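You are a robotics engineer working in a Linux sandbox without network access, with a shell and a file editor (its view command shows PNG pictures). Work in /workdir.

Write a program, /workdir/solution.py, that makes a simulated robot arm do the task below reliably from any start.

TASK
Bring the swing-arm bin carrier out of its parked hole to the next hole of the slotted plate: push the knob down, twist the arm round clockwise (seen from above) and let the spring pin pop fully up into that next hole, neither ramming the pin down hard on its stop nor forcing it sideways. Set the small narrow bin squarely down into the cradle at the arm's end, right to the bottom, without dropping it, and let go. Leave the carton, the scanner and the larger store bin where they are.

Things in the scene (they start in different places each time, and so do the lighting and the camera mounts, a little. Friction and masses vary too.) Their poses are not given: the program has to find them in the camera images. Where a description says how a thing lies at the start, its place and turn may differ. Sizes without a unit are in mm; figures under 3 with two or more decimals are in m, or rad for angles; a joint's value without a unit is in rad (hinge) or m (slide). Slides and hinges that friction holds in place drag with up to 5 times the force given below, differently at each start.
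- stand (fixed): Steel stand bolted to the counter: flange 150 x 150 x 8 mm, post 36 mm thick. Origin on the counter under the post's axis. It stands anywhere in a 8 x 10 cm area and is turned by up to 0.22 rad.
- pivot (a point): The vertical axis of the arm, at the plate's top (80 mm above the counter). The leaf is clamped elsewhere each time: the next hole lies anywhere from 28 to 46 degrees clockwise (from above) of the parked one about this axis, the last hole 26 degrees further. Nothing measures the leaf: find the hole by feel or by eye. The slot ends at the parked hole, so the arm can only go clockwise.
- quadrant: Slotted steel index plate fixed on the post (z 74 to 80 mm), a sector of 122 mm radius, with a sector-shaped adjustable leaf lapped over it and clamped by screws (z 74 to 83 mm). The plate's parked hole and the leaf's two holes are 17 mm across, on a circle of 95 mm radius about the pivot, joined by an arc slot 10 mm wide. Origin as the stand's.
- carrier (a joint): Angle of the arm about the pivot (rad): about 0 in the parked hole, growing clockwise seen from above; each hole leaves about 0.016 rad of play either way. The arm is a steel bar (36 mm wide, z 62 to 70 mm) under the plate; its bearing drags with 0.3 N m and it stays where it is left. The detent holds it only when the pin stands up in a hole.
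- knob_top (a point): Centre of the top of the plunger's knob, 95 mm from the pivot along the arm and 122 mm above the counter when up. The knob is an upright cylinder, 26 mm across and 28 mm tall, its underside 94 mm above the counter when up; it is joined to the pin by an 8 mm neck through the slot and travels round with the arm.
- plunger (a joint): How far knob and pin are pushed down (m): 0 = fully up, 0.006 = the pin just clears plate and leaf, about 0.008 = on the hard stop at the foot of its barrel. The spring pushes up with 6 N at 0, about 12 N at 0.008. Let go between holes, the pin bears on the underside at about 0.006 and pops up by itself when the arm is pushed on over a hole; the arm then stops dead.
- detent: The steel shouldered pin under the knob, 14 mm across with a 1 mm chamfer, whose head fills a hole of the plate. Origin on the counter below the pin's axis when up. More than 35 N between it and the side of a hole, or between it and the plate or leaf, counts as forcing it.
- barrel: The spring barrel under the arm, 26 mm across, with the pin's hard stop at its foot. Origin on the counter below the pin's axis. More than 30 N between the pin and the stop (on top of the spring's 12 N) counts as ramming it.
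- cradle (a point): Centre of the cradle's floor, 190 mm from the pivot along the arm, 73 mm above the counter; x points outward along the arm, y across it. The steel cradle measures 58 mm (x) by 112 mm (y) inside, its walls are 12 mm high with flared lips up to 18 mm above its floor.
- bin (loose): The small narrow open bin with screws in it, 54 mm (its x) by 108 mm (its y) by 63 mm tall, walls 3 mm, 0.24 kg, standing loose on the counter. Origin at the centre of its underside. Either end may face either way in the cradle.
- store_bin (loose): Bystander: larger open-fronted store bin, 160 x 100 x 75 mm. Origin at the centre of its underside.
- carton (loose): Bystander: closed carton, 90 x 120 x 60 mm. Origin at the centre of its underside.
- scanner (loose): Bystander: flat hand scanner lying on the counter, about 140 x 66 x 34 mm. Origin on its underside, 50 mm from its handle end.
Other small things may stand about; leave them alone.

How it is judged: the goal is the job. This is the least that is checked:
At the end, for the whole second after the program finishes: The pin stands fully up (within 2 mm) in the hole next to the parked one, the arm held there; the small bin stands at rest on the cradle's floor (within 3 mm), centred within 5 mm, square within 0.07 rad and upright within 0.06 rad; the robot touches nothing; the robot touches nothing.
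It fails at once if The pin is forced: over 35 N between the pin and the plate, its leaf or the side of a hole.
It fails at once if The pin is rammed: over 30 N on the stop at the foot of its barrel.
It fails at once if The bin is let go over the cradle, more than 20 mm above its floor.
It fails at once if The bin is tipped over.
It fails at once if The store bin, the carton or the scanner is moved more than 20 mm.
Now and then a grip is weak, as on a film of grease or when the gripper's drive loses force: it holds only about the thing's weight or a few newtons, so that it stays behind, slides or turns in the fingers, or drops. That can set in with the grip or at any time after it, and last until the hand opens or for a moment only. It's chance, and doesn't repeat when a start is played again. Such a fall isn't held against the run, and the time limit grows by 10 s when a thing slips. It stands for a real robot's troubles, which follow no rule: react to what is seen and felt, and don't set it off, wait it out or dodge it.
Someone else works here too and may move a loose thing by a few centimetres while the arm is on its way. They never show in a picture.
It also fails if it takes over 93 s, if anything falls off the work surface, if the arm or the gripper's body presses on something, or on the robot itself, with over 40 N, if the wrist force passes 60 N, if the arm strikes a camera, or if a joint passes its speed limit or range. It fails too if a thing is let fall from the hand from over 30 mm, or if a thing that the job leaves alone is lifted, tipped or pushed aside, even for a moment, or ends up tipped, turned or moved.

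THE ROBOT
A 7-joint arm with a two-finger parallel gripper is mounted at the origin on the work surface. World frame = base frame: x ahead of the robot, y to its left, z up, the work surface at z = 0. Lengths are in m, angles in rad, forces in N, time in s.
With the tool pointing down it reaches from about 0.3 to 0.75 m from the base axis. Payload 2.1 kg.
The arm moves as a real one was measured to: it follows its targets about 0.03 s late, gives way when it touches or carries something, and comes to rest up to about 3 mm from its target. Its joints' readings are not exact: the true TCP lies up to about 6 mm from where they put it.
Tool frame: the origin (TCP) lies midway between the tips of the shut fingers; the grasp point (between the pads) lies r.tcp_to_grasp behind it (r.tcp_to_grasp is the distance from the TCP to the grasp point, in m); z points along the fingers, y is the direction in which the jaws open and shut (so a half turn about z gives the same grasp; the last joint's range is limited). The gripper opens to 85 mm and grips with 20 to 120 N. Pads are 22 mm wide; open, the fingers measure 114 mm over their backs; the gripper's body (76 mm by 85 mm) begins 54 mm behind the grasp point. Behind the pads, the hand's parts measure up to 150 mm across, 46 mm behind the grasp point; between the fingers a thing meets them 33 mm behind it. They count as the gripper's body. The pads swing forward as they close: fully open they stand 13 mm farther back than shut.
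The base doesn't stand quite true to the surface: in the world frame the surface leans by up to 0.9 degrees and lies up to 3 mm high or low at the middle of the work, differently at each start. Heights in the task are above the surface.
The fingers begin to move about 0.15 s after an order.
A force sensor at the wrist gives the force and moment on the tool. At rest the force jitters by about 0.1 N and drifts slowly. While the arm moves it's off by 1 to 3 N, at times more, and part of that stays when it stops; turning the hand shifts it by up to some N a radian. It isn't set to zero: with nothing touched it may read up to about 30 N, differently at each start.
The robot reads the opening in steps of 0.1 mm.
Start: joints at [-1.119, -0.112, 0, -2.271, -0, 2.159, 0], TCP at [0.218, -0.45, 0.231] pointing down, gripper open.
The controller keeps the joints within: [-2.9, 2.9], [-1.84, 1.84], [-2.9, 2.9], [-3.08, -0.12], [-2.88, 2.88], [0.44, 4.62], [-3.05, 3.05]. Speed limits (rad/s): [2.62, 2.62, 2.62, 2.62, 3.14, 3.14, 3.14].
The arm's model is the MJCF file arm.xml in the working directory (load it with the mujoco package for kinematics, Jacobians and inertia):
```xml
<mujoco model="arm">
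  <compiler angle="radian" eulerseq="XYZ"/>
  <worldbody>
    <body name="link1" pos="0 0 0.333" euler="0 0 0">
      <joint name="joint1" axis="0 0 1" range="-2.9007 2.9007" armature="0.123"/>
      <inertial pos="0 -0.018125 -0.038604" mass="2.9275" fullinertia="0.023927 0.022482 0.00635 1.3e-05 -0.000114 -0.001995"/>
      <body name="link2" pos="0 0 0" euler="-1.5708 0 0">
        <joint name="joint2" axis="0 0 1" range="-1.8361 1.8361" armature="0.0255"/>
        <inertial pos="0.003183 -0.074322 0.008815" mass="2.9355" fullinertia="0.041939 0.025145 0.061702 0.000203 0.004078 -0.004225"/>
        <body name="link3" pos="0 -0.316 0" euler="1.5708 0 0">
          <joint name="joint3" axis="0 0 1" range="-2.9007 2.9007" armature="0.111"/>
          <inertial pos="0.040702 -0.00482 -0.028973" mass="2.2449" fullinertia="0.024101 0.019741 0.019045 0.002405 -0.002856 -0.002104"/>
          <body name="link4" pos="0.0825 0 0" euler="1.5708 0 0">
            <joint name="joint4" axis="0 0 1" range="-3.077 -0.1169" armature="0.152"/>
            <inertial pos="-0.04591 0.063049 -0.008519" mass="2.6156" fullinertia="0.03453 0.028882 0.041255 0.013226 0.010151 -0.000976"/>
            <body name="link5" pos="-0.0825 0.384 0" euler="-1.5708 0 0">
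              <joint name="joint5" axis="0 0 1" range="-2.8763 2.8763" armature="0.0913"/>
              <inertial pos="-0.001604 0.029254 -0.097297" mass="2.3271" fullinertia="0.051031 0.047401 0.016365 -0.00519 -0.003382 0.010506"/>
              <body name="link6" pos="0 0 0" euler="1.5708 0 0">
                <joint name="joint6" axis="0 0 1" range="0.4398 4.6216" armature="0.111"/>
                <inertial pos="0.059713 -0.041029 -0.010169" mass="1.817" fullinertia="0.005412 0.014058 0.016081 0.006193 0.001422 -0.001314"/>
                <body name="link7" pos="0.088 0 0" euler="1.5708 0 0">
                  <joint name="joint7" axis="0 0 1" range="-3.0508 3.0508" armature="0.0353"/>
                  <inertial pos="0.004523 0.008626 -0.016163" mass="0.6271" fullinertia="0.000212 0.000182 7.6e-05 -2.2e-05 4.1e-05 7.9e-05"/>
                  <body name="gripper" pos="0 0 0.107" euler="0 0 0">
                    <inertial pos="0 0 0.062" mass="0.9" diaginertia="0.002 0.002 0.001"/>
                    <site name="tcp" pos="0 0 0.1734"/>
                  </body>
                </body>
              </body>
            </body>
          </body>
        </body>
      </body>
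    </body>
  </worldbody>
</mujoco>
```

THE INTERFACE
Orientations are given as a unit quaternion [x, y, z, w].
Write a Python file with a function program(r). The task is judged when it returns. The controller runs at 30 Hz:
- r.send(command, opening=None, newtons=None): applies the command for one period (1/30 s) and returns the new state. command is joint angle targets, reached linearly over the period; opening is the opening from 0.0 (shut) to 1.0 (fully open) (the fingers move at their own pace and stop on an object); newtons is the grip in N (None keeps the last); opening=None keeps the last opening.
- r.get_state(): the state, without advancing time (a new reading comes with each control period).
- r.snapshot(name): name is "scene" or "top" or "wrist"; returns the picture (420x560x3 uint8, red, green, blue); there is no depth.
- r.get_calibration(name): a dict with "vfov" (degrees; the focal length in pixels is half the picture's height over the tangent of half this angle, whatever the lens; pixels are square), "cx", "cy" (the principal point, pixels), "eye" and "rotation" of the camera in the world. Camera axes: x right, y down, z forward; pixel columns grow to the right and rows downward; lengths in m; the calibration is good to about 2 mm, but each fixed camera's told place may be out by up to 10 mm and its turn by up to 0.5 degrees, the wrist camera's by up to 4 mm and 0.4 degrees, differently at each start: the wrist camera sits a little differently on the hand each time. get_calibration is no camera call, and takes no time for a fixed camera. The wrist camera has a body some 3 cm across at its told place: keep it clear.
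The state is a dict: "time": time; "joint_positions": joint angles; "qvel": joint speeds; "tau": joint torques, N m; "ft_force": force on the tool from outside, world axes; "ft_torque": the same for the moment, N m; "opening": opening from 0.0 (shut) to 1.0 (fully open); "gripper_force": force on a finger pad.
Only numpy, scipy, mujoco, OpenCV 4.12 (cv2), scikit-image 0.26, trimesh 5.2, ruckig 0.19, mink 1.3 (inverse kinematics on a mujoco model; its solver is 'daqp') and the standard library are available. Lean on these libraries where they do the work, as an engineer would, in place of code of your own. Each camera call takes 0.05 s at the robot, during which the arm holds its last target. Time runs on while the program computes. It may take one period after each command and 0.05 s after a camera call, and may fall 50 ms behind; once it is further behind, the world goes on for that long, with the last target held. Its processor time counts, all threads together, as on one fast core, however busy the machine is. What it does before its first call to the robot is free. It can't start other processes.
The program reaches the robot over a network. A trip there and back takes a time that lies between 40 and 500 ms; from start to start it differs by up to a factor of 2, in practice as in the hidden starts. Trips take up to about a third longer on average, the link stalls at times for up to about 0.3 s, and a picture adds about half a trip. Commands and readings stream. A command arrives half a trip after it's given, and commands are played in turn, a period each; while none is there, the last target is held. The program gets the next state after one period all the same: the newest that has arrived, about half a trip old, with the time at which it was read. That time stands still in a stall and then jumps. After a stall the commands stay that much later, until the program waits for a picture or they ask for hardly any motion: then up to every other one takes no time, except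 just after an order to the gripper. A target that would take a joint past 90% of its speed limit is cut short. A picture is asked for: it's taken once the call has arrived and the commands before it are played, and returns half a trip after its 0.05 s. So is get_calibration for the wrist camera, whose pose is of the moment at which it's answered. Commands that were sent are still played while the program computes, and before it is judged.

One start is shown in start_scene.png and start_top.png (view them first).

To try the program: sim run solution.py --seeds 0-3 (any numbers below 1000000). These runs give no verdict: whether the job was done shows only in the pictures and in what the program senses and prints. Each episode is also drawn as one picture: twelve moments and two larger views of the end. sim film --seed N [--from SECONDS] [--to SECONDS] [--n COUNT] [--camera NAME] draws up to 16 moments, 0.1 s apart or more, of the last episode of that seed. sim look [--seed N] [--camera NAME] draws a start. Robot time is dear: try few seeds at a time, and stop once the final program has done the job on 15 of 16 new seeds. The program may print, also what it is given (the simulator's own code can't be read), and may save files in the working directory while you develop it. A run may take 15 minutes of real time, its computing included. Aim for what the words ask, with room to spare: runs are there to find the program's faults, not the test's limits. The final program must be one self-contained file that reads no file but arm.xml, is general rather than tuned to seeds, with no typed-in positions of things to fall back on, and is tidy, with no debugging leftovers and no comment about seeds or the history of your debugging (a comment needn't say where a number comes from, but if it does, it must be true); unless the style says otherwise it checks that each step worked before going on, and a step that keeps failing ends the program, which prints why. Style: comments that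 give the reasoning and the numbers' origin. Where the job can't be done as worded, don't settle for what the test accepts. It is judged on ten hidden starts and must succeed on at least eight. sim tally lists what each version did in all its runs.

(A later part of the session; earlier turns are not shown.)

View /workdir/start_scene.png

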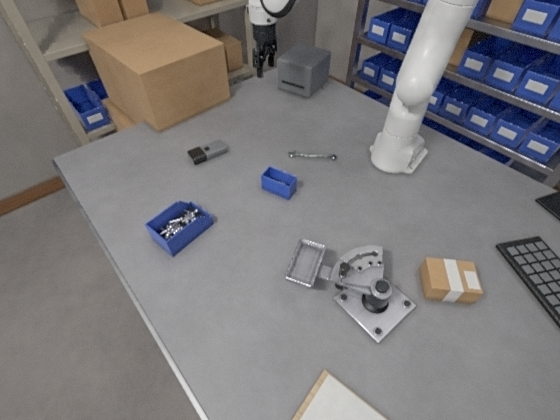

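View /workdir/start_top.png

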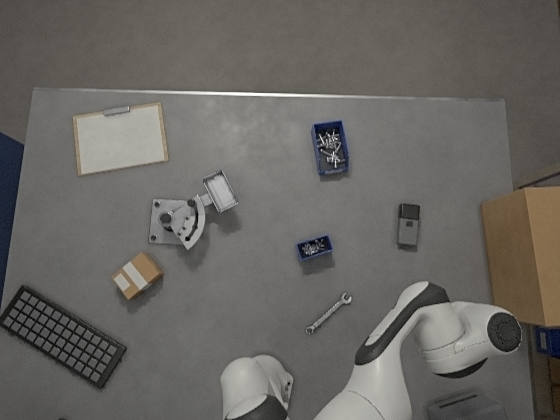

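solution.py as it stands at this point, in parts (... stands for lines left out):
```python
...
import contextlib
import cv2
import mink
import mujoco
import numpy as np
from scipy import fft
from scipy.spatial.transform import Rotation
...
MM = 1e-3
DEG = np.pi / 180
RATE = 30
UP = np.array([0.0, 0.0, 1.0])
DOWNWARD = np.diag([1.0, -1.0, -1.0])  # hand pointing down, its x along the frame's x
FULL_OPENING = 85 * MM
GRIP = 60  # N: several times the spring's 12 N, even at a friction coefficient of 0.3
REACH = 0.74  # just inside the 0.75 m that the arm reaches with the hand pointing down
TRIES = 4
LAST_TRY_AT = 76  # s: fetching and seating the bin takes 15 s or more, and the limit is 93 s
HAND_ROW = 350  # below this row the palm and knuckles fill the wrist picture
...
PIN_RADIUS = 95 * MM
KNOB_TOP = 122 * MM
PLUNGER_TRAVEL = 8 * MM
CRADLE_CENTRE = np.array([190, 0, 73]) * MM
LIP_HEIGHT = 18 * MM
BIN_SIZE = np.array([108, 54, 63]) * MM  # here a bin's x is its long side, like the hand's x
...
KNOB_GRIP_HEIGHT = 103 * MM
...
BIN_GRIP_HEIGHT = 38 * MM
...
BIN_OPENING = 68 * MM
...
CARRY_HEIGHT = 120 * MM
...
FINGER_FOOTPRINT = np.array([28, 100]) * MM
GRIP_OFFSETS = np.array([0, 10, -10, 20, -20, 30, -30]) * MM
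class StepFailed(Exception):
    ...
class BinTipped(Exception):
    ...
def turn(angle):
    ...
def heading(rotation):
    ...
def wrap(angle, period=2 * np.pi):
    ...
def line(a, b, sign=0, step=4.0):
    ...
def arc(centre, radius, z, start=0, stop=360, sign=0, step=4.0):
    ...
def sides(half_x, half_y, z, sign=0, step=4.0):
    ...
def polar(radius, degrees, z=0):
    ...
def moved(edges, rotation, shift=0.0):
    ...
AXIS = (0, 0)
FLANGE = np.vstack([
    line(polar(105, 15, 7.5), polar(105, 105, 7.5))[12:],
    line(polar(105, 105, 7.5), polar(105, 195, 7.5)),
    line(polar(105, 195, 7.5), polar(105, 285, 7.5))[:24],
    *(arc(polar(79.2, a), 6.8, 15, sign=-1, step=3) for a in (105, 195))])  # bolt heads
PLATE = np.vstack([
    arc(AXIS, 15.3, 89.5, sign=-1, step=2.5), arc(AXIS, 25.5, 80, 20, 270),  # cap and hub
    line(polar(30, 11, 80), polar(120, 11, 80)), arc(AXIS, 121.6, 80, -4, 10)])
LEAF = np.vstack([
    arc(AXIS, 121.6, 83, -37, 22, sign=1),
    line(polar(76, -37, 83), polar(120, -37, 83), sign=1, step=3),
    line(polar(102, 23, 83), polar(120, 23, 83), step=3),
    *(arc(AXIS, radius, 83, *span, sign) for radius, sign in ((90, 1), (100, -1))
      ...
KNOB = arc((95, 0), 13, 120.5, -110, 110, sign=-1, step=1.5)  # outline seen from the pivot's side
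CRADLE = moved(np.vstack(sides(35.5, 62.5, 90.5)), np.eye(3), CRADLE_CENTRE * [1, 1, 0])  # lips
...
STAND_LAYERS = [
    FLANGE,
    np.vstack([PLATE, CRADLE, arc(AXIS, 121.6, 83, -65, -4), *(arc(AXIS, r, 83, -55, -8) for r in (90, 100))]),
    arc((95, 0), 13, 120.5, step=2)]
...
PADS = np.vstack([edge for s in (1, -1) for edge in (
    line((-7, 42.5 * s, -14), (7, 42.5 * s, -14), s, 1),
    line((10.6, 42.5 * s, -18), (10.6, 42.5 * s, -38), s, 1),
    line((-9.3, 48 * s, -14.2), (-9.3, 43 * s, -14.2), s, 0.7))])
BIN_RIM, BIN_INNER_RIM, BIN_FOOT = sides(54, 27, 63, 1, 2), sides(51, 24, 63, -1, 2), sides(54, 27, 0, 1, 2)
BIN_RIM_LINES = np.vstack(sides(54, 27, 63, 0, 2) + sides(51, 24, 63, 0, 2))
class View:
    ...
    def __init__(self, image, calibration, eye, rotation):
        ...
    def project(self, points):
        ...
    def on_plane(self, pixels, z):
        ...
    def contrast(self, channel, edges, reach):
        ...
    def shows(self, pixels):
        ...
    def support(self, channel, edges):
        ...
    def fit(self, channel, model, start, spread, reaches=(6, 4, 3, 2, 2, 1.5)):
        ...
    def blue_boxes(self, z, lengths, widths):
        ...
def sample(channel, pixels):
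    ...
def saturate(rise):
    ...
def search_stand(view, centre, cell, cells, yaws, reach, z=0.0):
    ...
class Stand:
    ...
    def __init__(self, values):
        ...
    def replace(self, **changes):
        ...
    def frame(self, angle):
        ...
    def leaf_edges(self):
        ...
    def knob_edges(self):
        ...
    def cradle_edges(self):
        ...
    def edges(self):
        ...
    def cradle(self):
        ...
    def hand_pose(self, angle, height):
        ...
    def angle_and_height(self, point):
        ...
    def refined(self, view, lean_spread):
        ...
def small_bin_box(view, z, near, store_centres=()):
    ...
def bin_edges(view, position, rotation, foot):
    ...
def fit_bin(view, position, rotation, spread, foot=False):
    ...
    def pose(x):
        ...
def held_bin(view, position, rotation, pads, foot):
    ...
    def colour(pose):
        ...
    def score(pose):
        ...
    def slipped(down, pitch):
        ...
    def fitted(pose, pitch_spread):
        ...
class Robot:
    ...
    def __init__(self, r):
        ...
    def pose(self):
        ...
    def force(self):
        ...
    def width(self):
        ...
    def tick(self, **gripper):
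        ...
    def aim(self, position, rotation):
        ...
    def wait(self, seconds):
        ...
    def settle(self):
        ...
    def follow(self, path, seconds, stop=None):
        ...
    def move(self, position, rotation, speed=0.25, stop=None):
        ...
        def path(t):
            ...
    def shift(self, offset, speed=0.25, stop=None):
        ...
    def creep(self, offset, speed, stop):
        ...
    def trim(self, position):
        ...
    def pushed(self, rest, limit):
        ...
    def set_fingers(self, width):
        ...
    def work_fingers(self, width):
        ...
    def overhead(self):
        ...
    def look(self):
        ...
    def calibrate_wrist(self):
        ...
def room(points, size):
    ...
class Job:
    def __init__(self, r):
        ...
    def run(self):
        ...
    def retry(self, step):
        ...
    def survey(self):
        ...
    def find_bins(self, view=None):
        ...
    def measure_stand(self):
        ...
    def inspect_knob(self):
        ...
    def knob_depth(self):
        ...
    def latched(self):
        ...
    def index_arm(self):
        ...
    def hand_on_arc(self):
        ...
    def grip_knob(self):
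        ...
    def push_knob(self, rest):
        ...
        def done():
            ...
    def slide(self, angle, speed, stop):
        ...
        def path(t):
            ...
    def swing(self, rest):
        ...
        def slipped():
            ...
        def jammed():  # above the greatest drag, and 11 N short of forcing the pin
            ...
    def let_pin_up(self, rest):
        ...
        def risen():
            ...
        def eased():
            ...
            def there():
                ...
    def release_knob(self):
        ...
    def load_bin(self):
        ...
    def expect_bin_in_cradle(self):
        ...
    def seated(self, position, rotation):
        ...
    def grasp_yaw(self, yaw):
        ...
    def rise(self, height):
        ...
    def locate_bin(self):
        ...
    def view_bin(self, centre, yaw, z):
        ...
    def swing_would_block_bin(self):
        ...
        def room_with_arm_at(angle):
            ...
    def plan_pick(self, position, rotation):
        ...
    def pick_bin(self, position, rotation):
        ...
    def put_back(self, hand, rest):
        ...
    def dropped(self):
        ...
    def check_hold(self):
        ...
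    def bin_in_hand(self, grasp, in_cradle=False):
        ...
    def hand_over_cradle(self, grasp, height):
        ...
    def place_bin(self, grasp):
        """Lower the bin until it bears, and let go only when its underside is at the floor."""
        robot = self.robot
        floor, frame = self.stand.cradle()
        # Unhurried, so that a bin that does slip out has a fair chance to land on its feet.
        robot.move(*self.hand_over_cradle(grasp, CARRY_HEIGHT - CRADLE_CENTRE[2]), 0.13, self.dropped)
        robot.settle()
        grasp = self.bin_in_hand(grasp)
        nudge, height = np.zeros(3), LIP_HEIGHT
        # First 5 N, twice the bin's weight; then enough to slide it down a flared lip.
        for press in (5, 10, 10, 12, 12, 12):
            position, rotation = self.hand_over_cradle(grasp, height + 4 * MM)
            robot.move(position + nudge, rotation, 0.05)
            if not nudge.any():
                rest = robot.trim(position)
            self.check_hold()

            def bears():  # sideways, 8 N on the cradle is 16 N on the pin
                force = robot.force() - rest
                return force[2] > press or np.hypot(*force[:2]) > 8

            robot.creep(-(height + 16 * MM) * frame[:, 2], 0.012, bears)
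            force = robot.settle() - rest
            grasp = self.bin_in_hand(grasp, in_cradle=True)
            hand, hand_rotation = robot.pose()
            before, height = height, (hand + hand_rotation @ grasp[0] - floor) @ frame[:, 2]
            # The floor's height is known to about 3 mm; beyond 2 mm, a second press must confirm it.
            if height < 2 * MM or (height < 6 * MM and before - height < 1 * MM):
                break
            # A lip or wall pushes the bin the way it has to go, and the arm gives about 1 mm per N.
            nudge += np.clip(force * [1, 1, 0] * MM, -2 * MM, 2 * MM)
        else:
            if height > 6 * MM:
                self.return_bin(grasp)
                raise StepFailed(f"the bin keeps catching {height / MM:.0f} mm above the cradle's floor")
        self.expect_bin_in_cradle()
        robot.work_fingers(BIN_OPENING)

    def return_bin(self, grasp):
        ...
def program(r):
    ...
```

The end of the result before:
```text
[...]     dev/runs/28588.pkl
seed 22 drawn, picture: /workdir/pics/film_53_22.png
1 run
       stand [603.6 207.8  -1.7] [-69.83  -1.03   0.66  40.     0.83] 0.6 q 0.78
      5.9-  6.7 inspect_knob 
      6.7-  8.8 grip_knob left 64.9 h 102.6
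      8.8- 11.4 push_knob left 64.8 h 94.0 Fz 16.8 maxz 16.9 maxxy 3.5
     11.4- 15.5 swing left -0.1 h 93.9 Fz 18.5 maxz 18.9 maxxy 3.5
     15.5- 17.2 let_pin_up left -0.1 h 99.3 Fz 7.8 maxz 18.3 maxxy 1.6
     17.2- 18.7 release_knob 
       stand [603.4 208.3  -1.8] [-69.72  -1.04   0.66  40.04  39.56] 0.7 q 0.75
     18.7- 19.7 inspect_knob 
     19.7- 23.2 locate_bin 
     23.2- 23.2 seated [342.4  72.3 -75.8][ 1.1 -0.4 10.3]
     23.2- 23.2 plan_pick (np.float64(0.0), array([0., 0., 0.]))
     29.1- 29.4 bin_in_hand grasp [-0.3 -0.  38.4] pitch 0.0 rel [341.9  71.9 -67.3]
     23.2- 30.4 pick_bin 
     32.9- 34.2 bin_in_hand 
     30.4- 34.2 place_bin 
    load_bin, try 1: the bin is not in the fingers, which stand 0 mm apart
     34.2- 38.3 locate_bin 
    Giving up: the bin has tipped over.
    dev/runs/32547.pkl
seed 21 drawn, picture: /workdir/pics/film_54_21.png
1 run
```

```bash
cd /workdir && sim film --seed 21 --from 31.3 --to 32.8 --n 16 --camera wrist
```

```text
picture: /workdir/pics/part_0_21.png
```

View /workdir/pics/part_0_21.png

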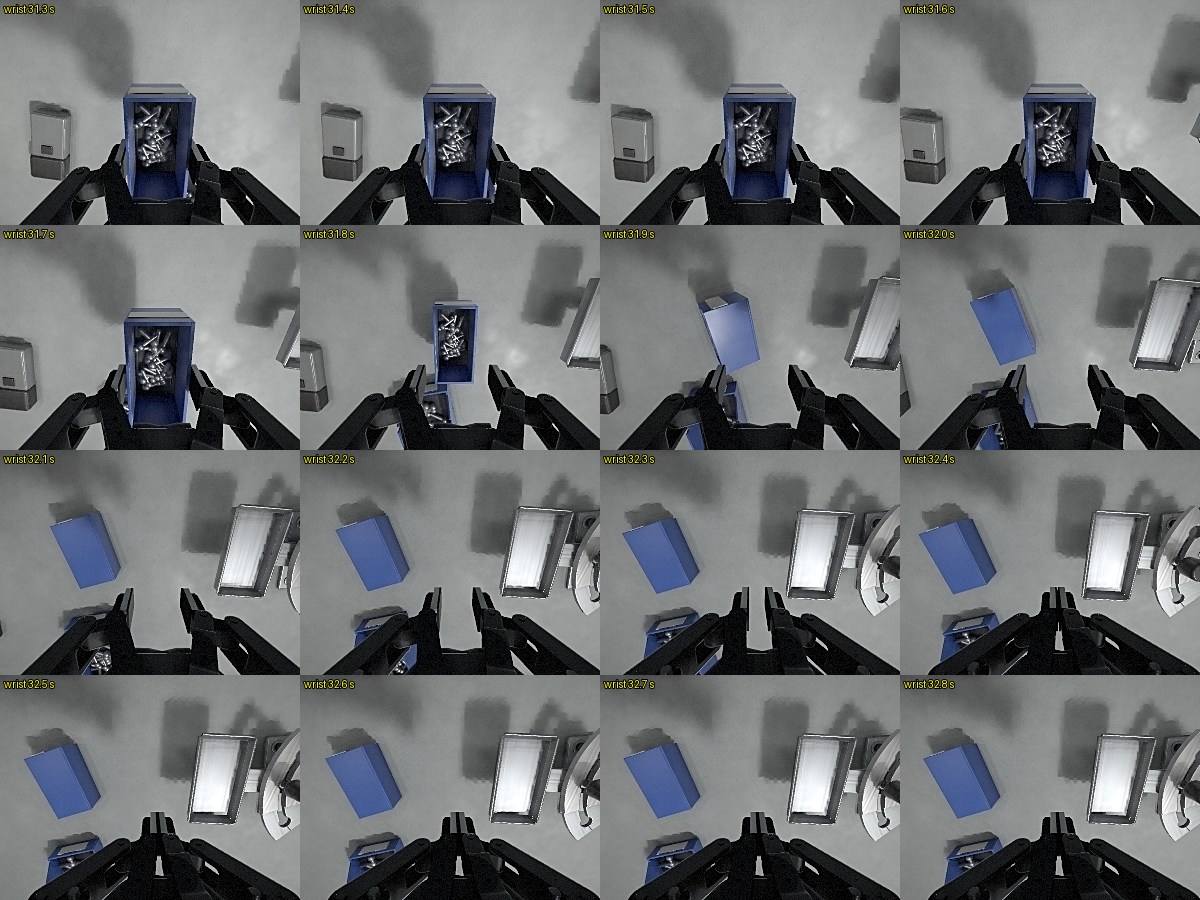

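```bash
cd /workdir && python - <<'E'
s=open('solution.py').read()
def rep(a,b):
    global s
    assert s.count(a)==1,a
    s=s.replace(a,b)
rep("        # Unhurried, so that a bin that does slip out has a fair chance to land on its feet.\n","")
rep("CRADLE_CENTRE[2]), 0.13, self.dropped)","CRADLE_CENTRE[2]), 0.18, self.dropped)")
rep('''            if not nudge.any():
                rest = robot.trim(position)
''','''            if nudge.any():
                robot.settle()
            else:
                rest = robot.trim(position)
''')
open('solution.py','w').write(s)
E
sed -n '/^def room/,$p' solution.py; sed -n 1,60p solution.py; awk 'length>120' solution.py
```

```text
def room(points, size):
    """Gap between points and a rectangle about the origin; 12 mm is ample, so no more is counted."""
    return min(np.linalg.norm(np.maximum(np.abs(points) - size / 2, 0), axis=1).min(), 12 * MM)


class Job:
    def __init__(self, r):
        self.robot = Robot(r)
        self.stand = None
        self.knob_up_depth = None  # what the fit reads for a knob known to be up
        self.top_offset = np.zeros(2)  # wrist camera's positions less the top camera's
        self.bin_guess = None  # (centre, yaw, height of the underside)
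        self.store_outline = np.empty((0, 2))

    def run(self):
        self.retry(self.survey)
        self.retry(self.measure_stand)
        if self.bin_guess is None:
            self.retry(self.find_bins)
        early = self.swing_would_block_bin()
        if early:
            print("The swung cradle would stand in the way of the bin, so the bin goes in first.")
            self.retry(self.load_bin)
            self.robot.move(*self.stand.hand_pose(self.stand.angle, KNOB_TOP + 0.06))
        self.retry(self.index_arm)
        if early:
            self.expect_bin_in_cradle()
        self.retry(self.load_bin)  # only a check if the bin is in already

    def retry(self, step):
        """Run a step until it passes its checks. Each one leaves the hand empty when it fails."""
        for attempt in range(1, TRIES + 1):
            try:
                return step()
            except StepFailed as failure:
                print(f"{step.__name__}, try {attempt}: {failure}")
                if attempt == TRIES or self.robot.state["time"] > LAST_TRY_AT:
                    self.rise(0.2)
                    raise

    def survey(self):
        """Find stand and bins in the top picture, anywhere in the arm's reach ahead."""
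        view = self.robot.overhead()
        score, x, y, z, yaw = search_stand(view, (0.5, 0), 4 * MM, (200, 320), np.arange(0, 360, 3) * DEG, 0.5)
        if score < 0.33:  # in trials the stand scored over 0.4 and anything else under 0.3
            raise StepFailed(f"no stand in the top picture (score {score:.2f})")
        self.stand = Stand([x, y, z, yaw, 0, 0, 0, 0, 0])
        with contextlib.suppress(StepFailed):  # the arm may hide the bin from here, but not from the stand
            self.find_bins(view)

    def find_bins(self, view=None):
        view = view or self.robot.overhead()
        halfway = BIN_SIZE[2] / 2
        stores = view.blue_boxes(halfway, (0.15, 0.22), (0.09, 0.145))  # 160 x 100 mm, plus blur and walls
        outlines = [moved(np.vstack(sides(82, 52, 0)), turn(yaw))[:, :2] + centre for centre, yaw in stores]
        self.store_outline = np.vstack([np.empty((0, 2)), *outlines])
        self.bin_guess = *small_bin_box(view, halfway, self.stand.origin, [centre for centre, _ in stores]), 0.0

    def measure_stand(self):
        """Look from 10 cm above the knob, where the whole stand is in the picture, and find the hole."""
        robot, rough = self.robot, self.stand
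        calibrated = robot.calibrate_wrist()
        robot.move(*rough.hand_pose(0, KNOB_TOP + 0.1))
        robot.settle()
        if not (calibrated or robot.calibrate_wrist()):
            raise StepFailed("the pads are not clear in the wrist picture")
        view = robot.look()
        yaws = rough.values[3] + np.linspace(-6, 6, 9) * DEG
        _, *pose = max(search_stand(view, rough.origin, 2 * MM, (256, 256), yaws, 0.04, z * MM) for z in (-6, 0, 6))
        stand = Stand([*pose, 0, 0, 0, 0, 0])
        stand = max((stand.replace(hole=hole) for hole in np.arange(26, 48, 0.5) * DEG),
                    key=lambda s: view.support(view.grey, s.leaf_edges())).refined(view, 0.008)
        if not 26.5 * DEG < stand.hole < 47.5 * DEG:
            raise StepFailed(f"the next hole seems to lie at {stand.hole / DEG:.1f} degrees")
        self.top_offset = (stand.origin - rough.origin)[:2]
        self.stand = stand
        self.inspect_knob()
        self.knob_up_depth = self.stand.depth

    # -- the carrier

    def inspect_knob(self):
        """Refit the stand with the fingertips just over the knob."""
        robot = self.robot
        robot.set_fingers(FULL_OPENING)  # wide enough to show the cradle between them
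        robot.move(*self.stand.hand_pose(self.stand.angle, KNOB_TOP + 12 * MM))
        robot.settle()
        view = robot.look()
        # After a slip the arm may have stayed behind the hand, and the knob may be up or down.
        guesses = (self.stand.replace(angle=self.stand.angle + a) for a in np.arange(-12, 6, 0.5) * DEG)
        stand = max(guesses, key=lambda s: view.support(view.grey, np.vstack([s.cradle_edges(), s.knob_edges()])))
        guesses = (stand.replace(depth=depth) for depth in np.arange(-2, 9) * MM)
        # From this close too little of the flange shows to improve on the lean.
        self.stand = max(guesses, key=lambda s: view.support(view.grey, s.knob_edges())).refined(view, 0.001)

    def knob_depth(self):
        return self.stand.depth - self.knob_up_depth

    def latched(self):
        """The knob is up, and at the next hole: within its 0.016 rad of play plus the fit's error."""
        return self.knob_depth() < 2 * MM and abs(self.stand.angle - self.stand.hole) < 0.03

    def index_arm(self):
        """Grip the knob, push it down, swing it to the hole, let it up there and check by eye."""
        self.inspect_knob()
        if self.latched():
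            return
        try:
            rest = self.grip_knob()
            self.push_knob(rest)
            self.swing(rest)
            self.let_pin_up(rest)
        finally:
            self.release_knob()
        self.inspect_knob()
        if not self.latched():
            raise StepFailed(f"the knob is {self.knob_depth() / MM:.1f} mm down and "
                             f"{(self.stand.hole - self.stand.angle) / DEG:.1f} degrees short of the hole")

    def hand_on_arc(self):
        return self.stand.angle_and_height(self.robot.pose()[0])

    def grip_knob(self):
        """Returns the force reading with nothing touched."""
        robot = self.robot
        position, rotation = self.stand.hand_pose(self.stand.angle, KNOB_GRIP_HEIGHT - self.knob_depth())
        robot.set_fingers(45 * MM)
        if not robot.move(position, rotation, 0.03, robot.pushed(robot.force(), 10)):
            raise StepFailed("the fingers met something on the way down to the knob")
        rest = robot.trim(position)
        robot.work_fingers(0)
        if not 20 * MM < robot.width() < 29 * MM:  # the pads give 2 mm on the 26 mm knob
            raise StepFailed(f"the fingers shut to {robot.width() / MM:.0f} mm, not on the knob")
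        return rest

    def push_knob(self, rest):
        """Press until the force passes the spring's 12 N, which only the stop can cause: that
        proves the pin clear even if the pads crept. The slow last part leaves some 5 N on the stop."""
        robot, axis = self.robot, self.stand.rotation[:, 2]
        travel = PLUNGER_TRAVEL - self.knob_depth()
        lowest = self.hand_on_arc()[1] - travel - 4 * MM

        def done():
            return (robot.force() - rest) @ axis > 14.5 or self.hand_on_arc()[1] < lowest

        # The arm gives about 5 mm under the spring, so the stop is still 2 mm or more away.
        if robot.shift(-(travel + 2 * MM) * axis, 0.015, done):
            robot.creep(-15 * MM * axis, 0.005, done)
        if (robot.settle() - rest) @ axis < 13 or self.hand_on_arc()[1] < lowest:
            raise StepFailed("the knob slid in the fingers while being pushed down")

    def slide(self, angle, speed, stop):
        """Carry the hand's target clockwise about the pivot, the hand turning with the arm."""
        stand, (position, rotation) = self.stand, self.robot.target

        def path(t):
            swing = stand.frame(t * angle) @ stand.rotation.T
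            return stand.origin + swing @ (position - stand.origin), swing @ rotation

        return self.robot.follow(path, abs(angle) * PIN_RADIUS / speed, stop)

    def swing(self, rest):
        """Drag the arm round to the hole. The bearing's drag (up to 16 N at the knob) keeps the
        hand behind its target, so what is left over is read off the joints and added."""
        robot = self.robot
        stop_height = self.hand_on_arc()[1]

        def slipped():
            return robot.force()[2] - rest[2] < 8 or self.hand_on_arc()[1] < stop_height - 1.5 * MM

        def jammed():  # above the greatest drag, and 11 N short of forcing the pin
            return np.linalg.norm((robot.force() - rest)[:2]) > 24

        for _ in range(5):
            left = self.stand.hole - self.hand_on_arc()[0]
            if abs(left) * PIN_RADIUS < 0.4 * MM:
                break
            if not self.slide(left, 0.02, lambda: slipped() or jammed()):
                raise StepFailed("the arm jammed" if jammed() else "the knob slid in the fingers during the swing")
            robot.settle()

    def let_pin_up(self, rest):
        """Ease off until the knob has risen 4 mm: beside a hole the leaf stops it after 2 mm.
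        If it does, leave the spring bearing on the leaf and feel to either side for the hole."""
        robot, axis = self.robot, self.stand.rotation[:, 2]
        stop_height = self.hand_on_arc()[1]

        def risen():
            return self.hand_on_arc()[1] > stop_height + 4 * MM

        def eased():
            return risen() or (robot.force() - rest) @ axis < 4

        robot.creep(20 * MM * axis, 0.008, eased)
        robot.settle()
        for side in (4 * MM, -4 * MM):
            def there():
                beyond = (self.hand_on_arc()[0] - self.stand.hole) * PIN_RADIUS / side > 1
                return risen() or beyond or robot.pushed(rest, 24)()

            if not risen():
                self.slide(np.sign(side) * 0.35, 0.005, there)
                robot.settle()

    def release_knob(self):
        """Take the strain out of the soft arm, so that it doesn't jump, then open and rise."""
        robot = self.robot
        angle, height = self.hand_on_arc()
        robot.move(*self.stand.hand_pose(angle, height))
        robot.work_fingers(FULL_OPENING)
        self.stand = self.stand.replace(angle=angle)
        robot.move(*self.stand.hand_pose(angle, KNOB_TOP + 12 * MM))

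    # -- the bin

    def load_bin(self):
        """Fetch the bin from wherever it is now, seat it in the cradle and check by eye."""
        position, rotation = self.locate_bin()
        if not self.seated(position, rotation):
            grasp = self.pick_bin(position, rotation)
            self.place_bin(grasp)
            position, rotation = self.locate_bin()
            if not self.seated(position, rotation):
                raise StepFailed("the bin does not stand squarely on the cradle's floor")

    def expect_bin_in_cradle(self):
        floor, frame = self.stand.cradle()
        self.bin_guess = floor[:2], heading(frame) + np.pi / 2, floor[2]

    def seated(self, position, rotation):
        """A bin caught on the 12 mm walls stands 6 mm or more too high, or leans by over 0.1 rad."""
        floor, frame = self.stand.cradle()
        offset, relative = (position - floor) @ frame, frame.T @ rotation
        return (np.all(np.abs(offset) < np.array([5, 5, 6]) * MM) and relative[2, 2] > np.cos(0.06)
                and abs(wrap(heading(relative) - np.pi / 2, np.pi)) < 0.07)

    def grasp_yaw(self, yaw):
        """Of the two equal grasps, the one near the hand's yaws at the knob and at the cradle."""
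        middle = heading(self.stand.cradle()[1]) + np.pi / 4
        return middle + wrap(yaw - middle, np.pi)

    def rise(self, height):
        self.robot.shift(max(0, height - self.robot.target[0][2]) * UP)

    def locate_bin(self):
        """The bin's pose, from a wrist picture taken nearly straight above it."""
        robot = self.robot
        robot.set_fingers(BIN_OPENING)
        if self.bin_guess is None:  # lost: get out of the top camera's way and start afresh
            self.rise(robot.home[0][2])
            robot.move(*robot.home)
            self.find_bins()
        for _ in range(2):
            (centre, yaw, z), self.bin_guess = self.bin_guess, None
            position, rotation = self.view_bin(centre, yaw, z)
            self.bin_guess = position[:2], heading(rotation), position[2]
            if np.linalg.norm(position[:2] - centre) < 0.05:
                break
        return position, rotation

    def view_bin(self, centre, yaw, z):
        robot = self.robot
        rotation = turn(self.grasp_yaw(yaw)) @ DOWNWARD
        # The camera looks 19 degrees towards the fingers; 3 cm short of the bin's middle it sees all of it.
        position = np.r_[centre - (rotation @ (robot.mount[0] + [0.03, 0, 0]))[:2], max(0.16, z + 0.11)]
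        position[:2] *= min(1, REACH / np.hypot(*position[:2]))
        self.rise(position[2])
        robot.move(position, rotation)
        robot.settle()
        view = robot.look()
        fits = []
        # On the counter it must be level; on the cradle's floor or lips it may lean.
        for z, lean in ((0, 0.005), (CRADLE_CENTRE[2], 0.05), (CRADLE_CENTRE[2] + LIP_HEIGHT, 0.05)):
            try:
                place, yaw = small_bin_box(view, z + BIN_SIZE[2], centre)
            except StepFailed:
                continue
            if z == 0 or np.linalg.norm(place - self.stand.cradle()[0][:2]) < 0.07:
                fits.append(fit_bin(view, np.r_[place, self.stand.origin[2] + z], turn(self.grasp_yaw(yaw)),
                                    (0.01, 0.01, 0.004, lean, lean, 0.1)))
        position, rotation, support = max(fits, key=lambda fit: fit[2], default=(None, None, 0))
        if support < 0.45:
            raise StepFailed(f"no upright bin under the wrist camera (support {support:.2f})")
        # From straight above, an upright bin's mouth shows screws and a dark floor, not blue.
        mouth = moved(line((-30, 0, 63), (30, 0, 63)), rotation, position)[:, :3]
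        if (np.linalg.norm(position[:2] - centre) < 0.05
                and np.median(sample(view.saturation, view.project(mouth)[None])) > 0.25):
            raise BinTipped("the bin has tipped over")
        return position, rotation

    def swing_would_block_bin(self):
        """The cradle passes over the bin, and may come to rest where the fingers or the bin must go."""
        centre, yaw, _ = self.bin_guess

        def room_with_arm_at(angle):
            cradle = (self.stand.replace(angle=angle).cradle_edges()[:, :2] - centre - self.top_offset) @ turn(yaw)[:2, :2]
            fingers = max(room(cradle - [offset, 0], FINGER_FOOTPRINT) for offset in GRIP_OFFSETS)
            return min(fingers, room(cradle, BIN_SIZE[:2]))

        parked_in_reach = np.hypot(*self.stand.cradle()[0][:2]) < REACH
        return parked_in_reach and room_with_arm_at(self.stand.hole) < room_with_arm_at(self.stand.angle)

    def plan_pick(self, position, rotation):
        """How far along the bin to grip it, and how to sidestep with it before lifting: as
        little of either as keeps fingers and bin clear of the store bin and the cradle."""
        if position[2] > CRADLE_CENTRE[2] / 2:  # on the carrier, above all that
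            return 0.0, np.zeros(3)
        obstacles = np.vstack([self.store_outline + self.top_offset, self.stand.cradle_edges()[:, :2]])
        obstacles = (obstacles - position[:2]) @ rotation[:2, :2]
        offset = max(GRIP_OFFSETS, key=lambda o: room(obstacles - [o, 0], FINGER_FOOTPRINT))
        steps = [np.array(polar(size * MM, way)) for size in (0, 10, 20, 30) for way in range(0, 360, 45)]
        step = max(steps, key=lambda s: min(room(obstacles - s[:2], BIN_SIZE[:2]),
                                            room(obstacles - s[:2] - [offset, 0], FINGER_FOOTPRINT)))
        return offset, turn(heading(rotation)) @ step

    def pick_bin(self, position, rotation):
        """Grip and lift the bin. Returns its position and rotation in the tool frame."""
        robot = self.robot
        offset, sidestep = self.plan_pick(position, rotation)
        # Someone may move the bin meanwhile: look again over its rim, and again before shutting.
        for height in (BIN_SIZE[2] + 15 * MM, BIN_GRIP_HEIGHT):
            goal = position + rotation @ [offset, 0, height]
            speed = 0.2 if height > BIN_SIZE[2] else 0.03
            if not robot.move(goal, rotation @ DOWNWARD, speed, robot.pushed(robot.force(), 10)):
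                raise StepFailed("the hand met something on the way down to the bin")
            robot.trim(goal)
            before = position
            position, rotation, support = fit_bin(robot.look(), position, rotation, (0.005, 0.005, 0.003, 0.004, 0.004, 0.05))
            if support < 0.35 or np.linalg.norm((position - before)[:2]) > 5 * MM:
                raise StepFailed(f"the bin is no longer where it was (support {support:.2f})")
        robot.work_fingers(0)
        hand, hand_rotation = robot.pose()
        # The pads centre and square the bin; its place along them and its height are as seen.
        grasp = (position - hand) @ hand_rotation * [1, 0, 1], DOWNWARD
        self.check_hold()
        if sidestep.any():  # the cradle's underside is only 7 mm above the bin's rim
            robot.shift(4 * MM * UP)
            robot.shift(sidestep, 0.03, robot.pushed(robot.force(), 10))
            hand = np.r_[robot.target[0][:2], hand[2]]
        self.bin_guess = (hand + hand_rotation @ grasp[0])[:2], heading(rotation), position[2]
        # A short lift shows a bad grip while the bin can still come to no harm.
        robot.shift((hand[2] + 12 * MM - robot.target[0][2]) * UP)
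        rest = robot.settle()
        lifted = self.bin_in_hand(grasp)
        if np.linalg.norm(lifted[0] - grasp[0]) > 5 * MM:
            self.put_back(hand, rest)
            raise StepFailed("the bin slid in the fingers as it was lifted")
        if not robot.shift((CARRY_HEIGHT + BIN_GRIP_HEIGHT - robot.target[0][2]) * UP, 0.12,
                           lambda: self.dropped() or robot.pushed(rest, 12)()):
            self.check_hold()
            self.put_back(hand, rest)
            raise StepFailed("the bin caught on something as it was lifted")
        return lifted

    def put_back(self, hand, rest):
        """Lower the hand to where it gripped the bin, or until the bin bears, and open."""
        robot = self.robot
        robot.creep(hand - robot.target[0], 0.02, lambda: robot.force()[2] - rest[2] > 6)
        robot.work_fingers(BIN_OPENING)

    def dropped(self):
        return abs(self.robot.width() - BIN_SIZE[1]) > 6 * MM

    def check_hold(self):
        robot = self.robot
        if self.dropped():
            width, (position, rotation) = robot.width(), robot.pose()
            self.bin_guess = position[:2], heading(rotation), max(0, position[2] - BIN_SIZE[2])
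            robot.work_fingers(BIN_OPENING)
            raise StepFailed(f"the bin is not in the fingers, which stand {width / MM:.0f} mm apart")

    def bin_in_hand(self, grasp, in_cradle=False):
        """Look how the bin now sits in the fingers."""
        view = self.robot.look()
        self.check_hold()
        hand, hand_rotation = self.robot.pose()
        pads = hand - 12 * MM * hand_rotation[:, 2]  # the middle of the gripped strip of wall
        position, rotation = held_bin(view, hand + hand_rotation @ grasp[0], hand_rotation @ grasp[1], pads, not in_cradle)
        return (position - hand) @ hand_rotation, hand_rotation.T @ rotation

    def hand_over_cradle(self, grasp, height):
        """The hand's pose that puts the bin, as it is held, square and `height` over the cradle's floor."""
        floor, frame = self.stand.cradle()
        rotation = frame @ turn(np.pi / 2) @ grasp[1].T
        return floor + height * frame[:, 2] - rotation @ grasp[0], rotation

    def place_bin(self, grasp):
        """Lower the bin until it bears, and let go only when its underside is at the floor."""
        robot = self.robot
        floor, frame = self.stand.cradle()
        robot.move(*self.hand_over_cradle(grasp, CARRY_HEIGHT - CRADLE_CENTRE[2]), 0.18, self.dropped)
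        robot.settle()
        grasp = self.bin_in_hand(grasp)
        nudge, height = np.zeros(3), LIP_HEIGHT
        # First 5 N, twice the bin's weight; then enough to slide it down a flared lip.
        for press in (5, 10, 10, 12, 12, 12):
            position, rotation = self.hand_over_cradle(grasp, height + 4 * MM)
            robot.move(position + nudge, rotation, 0.05)
            if nudge.any():
                robot.settle()
            else:
                rest = robot.trim(position)
            self.check_hold()

            def bears():  # sideways, 8 N on the cradle is 16 N on the pin
                force = robot.force() - rest
                return force[2] > press or np.hypot(*force[:2]) > 8

            robot.creep(-(height + 16 * MM) * frame[:, 2], 0.012, bears)
            force = robot.settle() - rest
            grasp = self.bin_in_hand(grasp, in_cradle=True)
            hand, hand_rotation = robot.pose()
            before, height = height, (hand + hand_rotation @ grasp[0] - floor) @ frame[:, 2]
            # The floor's height is known to about 3 mm; beyond 2 mm, a second press must confirm it.
            if height < 2 * MM or (height < 6 * MM and before - height < 1 * MM):
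                break
            # A lip or wall pushes the bin the way it has to go, and the arm gives about 1 mm per N.
            nudge += np.clip(force * [1, 1, 0] * MM, -2 * MM, 2 * MM)
        else:
            if height > 6 * MM:
                self.return_bin(grasp)
                raise StepFailed(f"the bin keeps catching {height / MM:.0f} mm above the cradle's floor")
        self.expect_bin_in_cradle()
        robot.work_fingers(BIN_OPENING)

    def return_bin(self, grasp):
        """Stand the bin where it came from, for a fresh grip."""
        robot = self.robot
        centre, yaw, z = self.bin_guess
        rotation = turn(yaw) @ grasp[1].T
        hand = np.r_[centre, z] - rotation @ grasp[0]
        self.rise(CARRY_HEIGHT + BIN_GRIP_HEIGHT)
        robot.move(np.r_[hand[:2], robot.target[0][2]], rotation, 0.2)
        robot.move(hand + 15 * MM * UP, rotation, 0.1)
        self.put_back(hand, robot.settle())


def program(r):
    try:
        Job(r).run()
    except (StepFailed, BinTipped) as failure:
        print(f"Giving up: {failure}.")
    else:
        print("Done: the pin is up in the next hole and the bin stands in the cradle.")
"""Index the swing-arm carrier to its next hole, then set the small bin into its cradle.

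The top camera says roughly where things are. Everything that needs millimetres comes from
fitting edge models to close wrist pictures: the joints' readings are up to 6 mm out, but
nearly equally so where the hand looks and where it then works, so the error cancels.
The arm is soft (1 to 2 N/mm in trials) and the link is slow, so contacts are made slowly
under a force guard, and positions are judged from the joints' readings, not the targets.
"""
import contextlib

import cv2
import mink
import mujoco
import numpy as np
from scipy import fft
from scipy.spatial.transform import Rotation

cv2.setNumThreads(1)  # all threads' time is charged, so more of them gain nothing

MM = 1e-3
DEG = np.pi / 180
RATE = 30
UP = np.array([0.0, 0.0, 1.0])
DOWNWARD = np.diag([1.0, -1.0, -1.0])  # hand pointing down, its x along the frame's x
FULL_OPENING = 85 * MM
GRIP = 60  # N: several times the spring's 12 N, even at a friction coefficient of 0.3
REACH = 0.74  # just inside the 0.75 m that the arm reaches with the hand pointing down
TRIES = 4
LAST_TRY_AT = 76  # s: fetching and seating the bin takes 15 s or more, and the limit is 93 s
HAND_ROW = 350  # below this row the palm and knuckles fill the wrist picture

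# Sizes from the task's description.
PIN_RADIUS = 95 * MM
KNOB_TOP = 122 * MM
PLUNGER_TRAVEL = 8 * MM
CRADLE_CENTRE = np.array([190, 0, 73]) * MM
LIP_HEIGHT = 18 * MM
BIN_SIZE = np.array([108, 54, 63]) * MM  # here a bin's x is its long side, like the hand's x

# Fingertips 19 mm down the knob stay 12 mm above the leaf with the plunger on its stop.
KNOB_GRIP_HEIGHT = 103 * MM
# Fingertips this far above the bin's underside hold 25 mm of wall and clear the 34 mm scanner.
BIN_GRIP_HEIGHT = 38 * MM
# 7 mm to spare on each side of the bin; any wider and the fingers crowd its neighbours.
BIN_OPENING = 68 * MM
# The carried bin clears the cradle's lips (91 mm) even if it slides to the fingers' tips.
CARRY_HEIGHT = 120 * MM
# What the fingers cover at that opening, with a little to spare, and where along the bin they may grip.
FINGER_FOOTPRINT = np.array([28, 100]) * MM
GRIP_OFFSETS = np.array([0, 10, -10, 20, -20, 30, -30]) * MM


class StepFailed(Exception):
    """A step's check did not pass; the message says why."""


class BinTipped(Exception):
    """The bin lies on its side, which no retry mends."""


            cradle = (self.stand.replace(angle=angle).cradle_edges()[:, :2] - centre - self.top_offset) @ turn(yaw)[:2, :2]
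            position, rotation, support = fit_bin(robot.look(), position, rotation, (0.005, 0.005, 0.003, 0.004, 0.004, 0.05))
        position, rotation = held_bin(view, hand + hand_rotation @ grasp[0], hand_rotation @ grasp[1], pads, not in_cradle)
```

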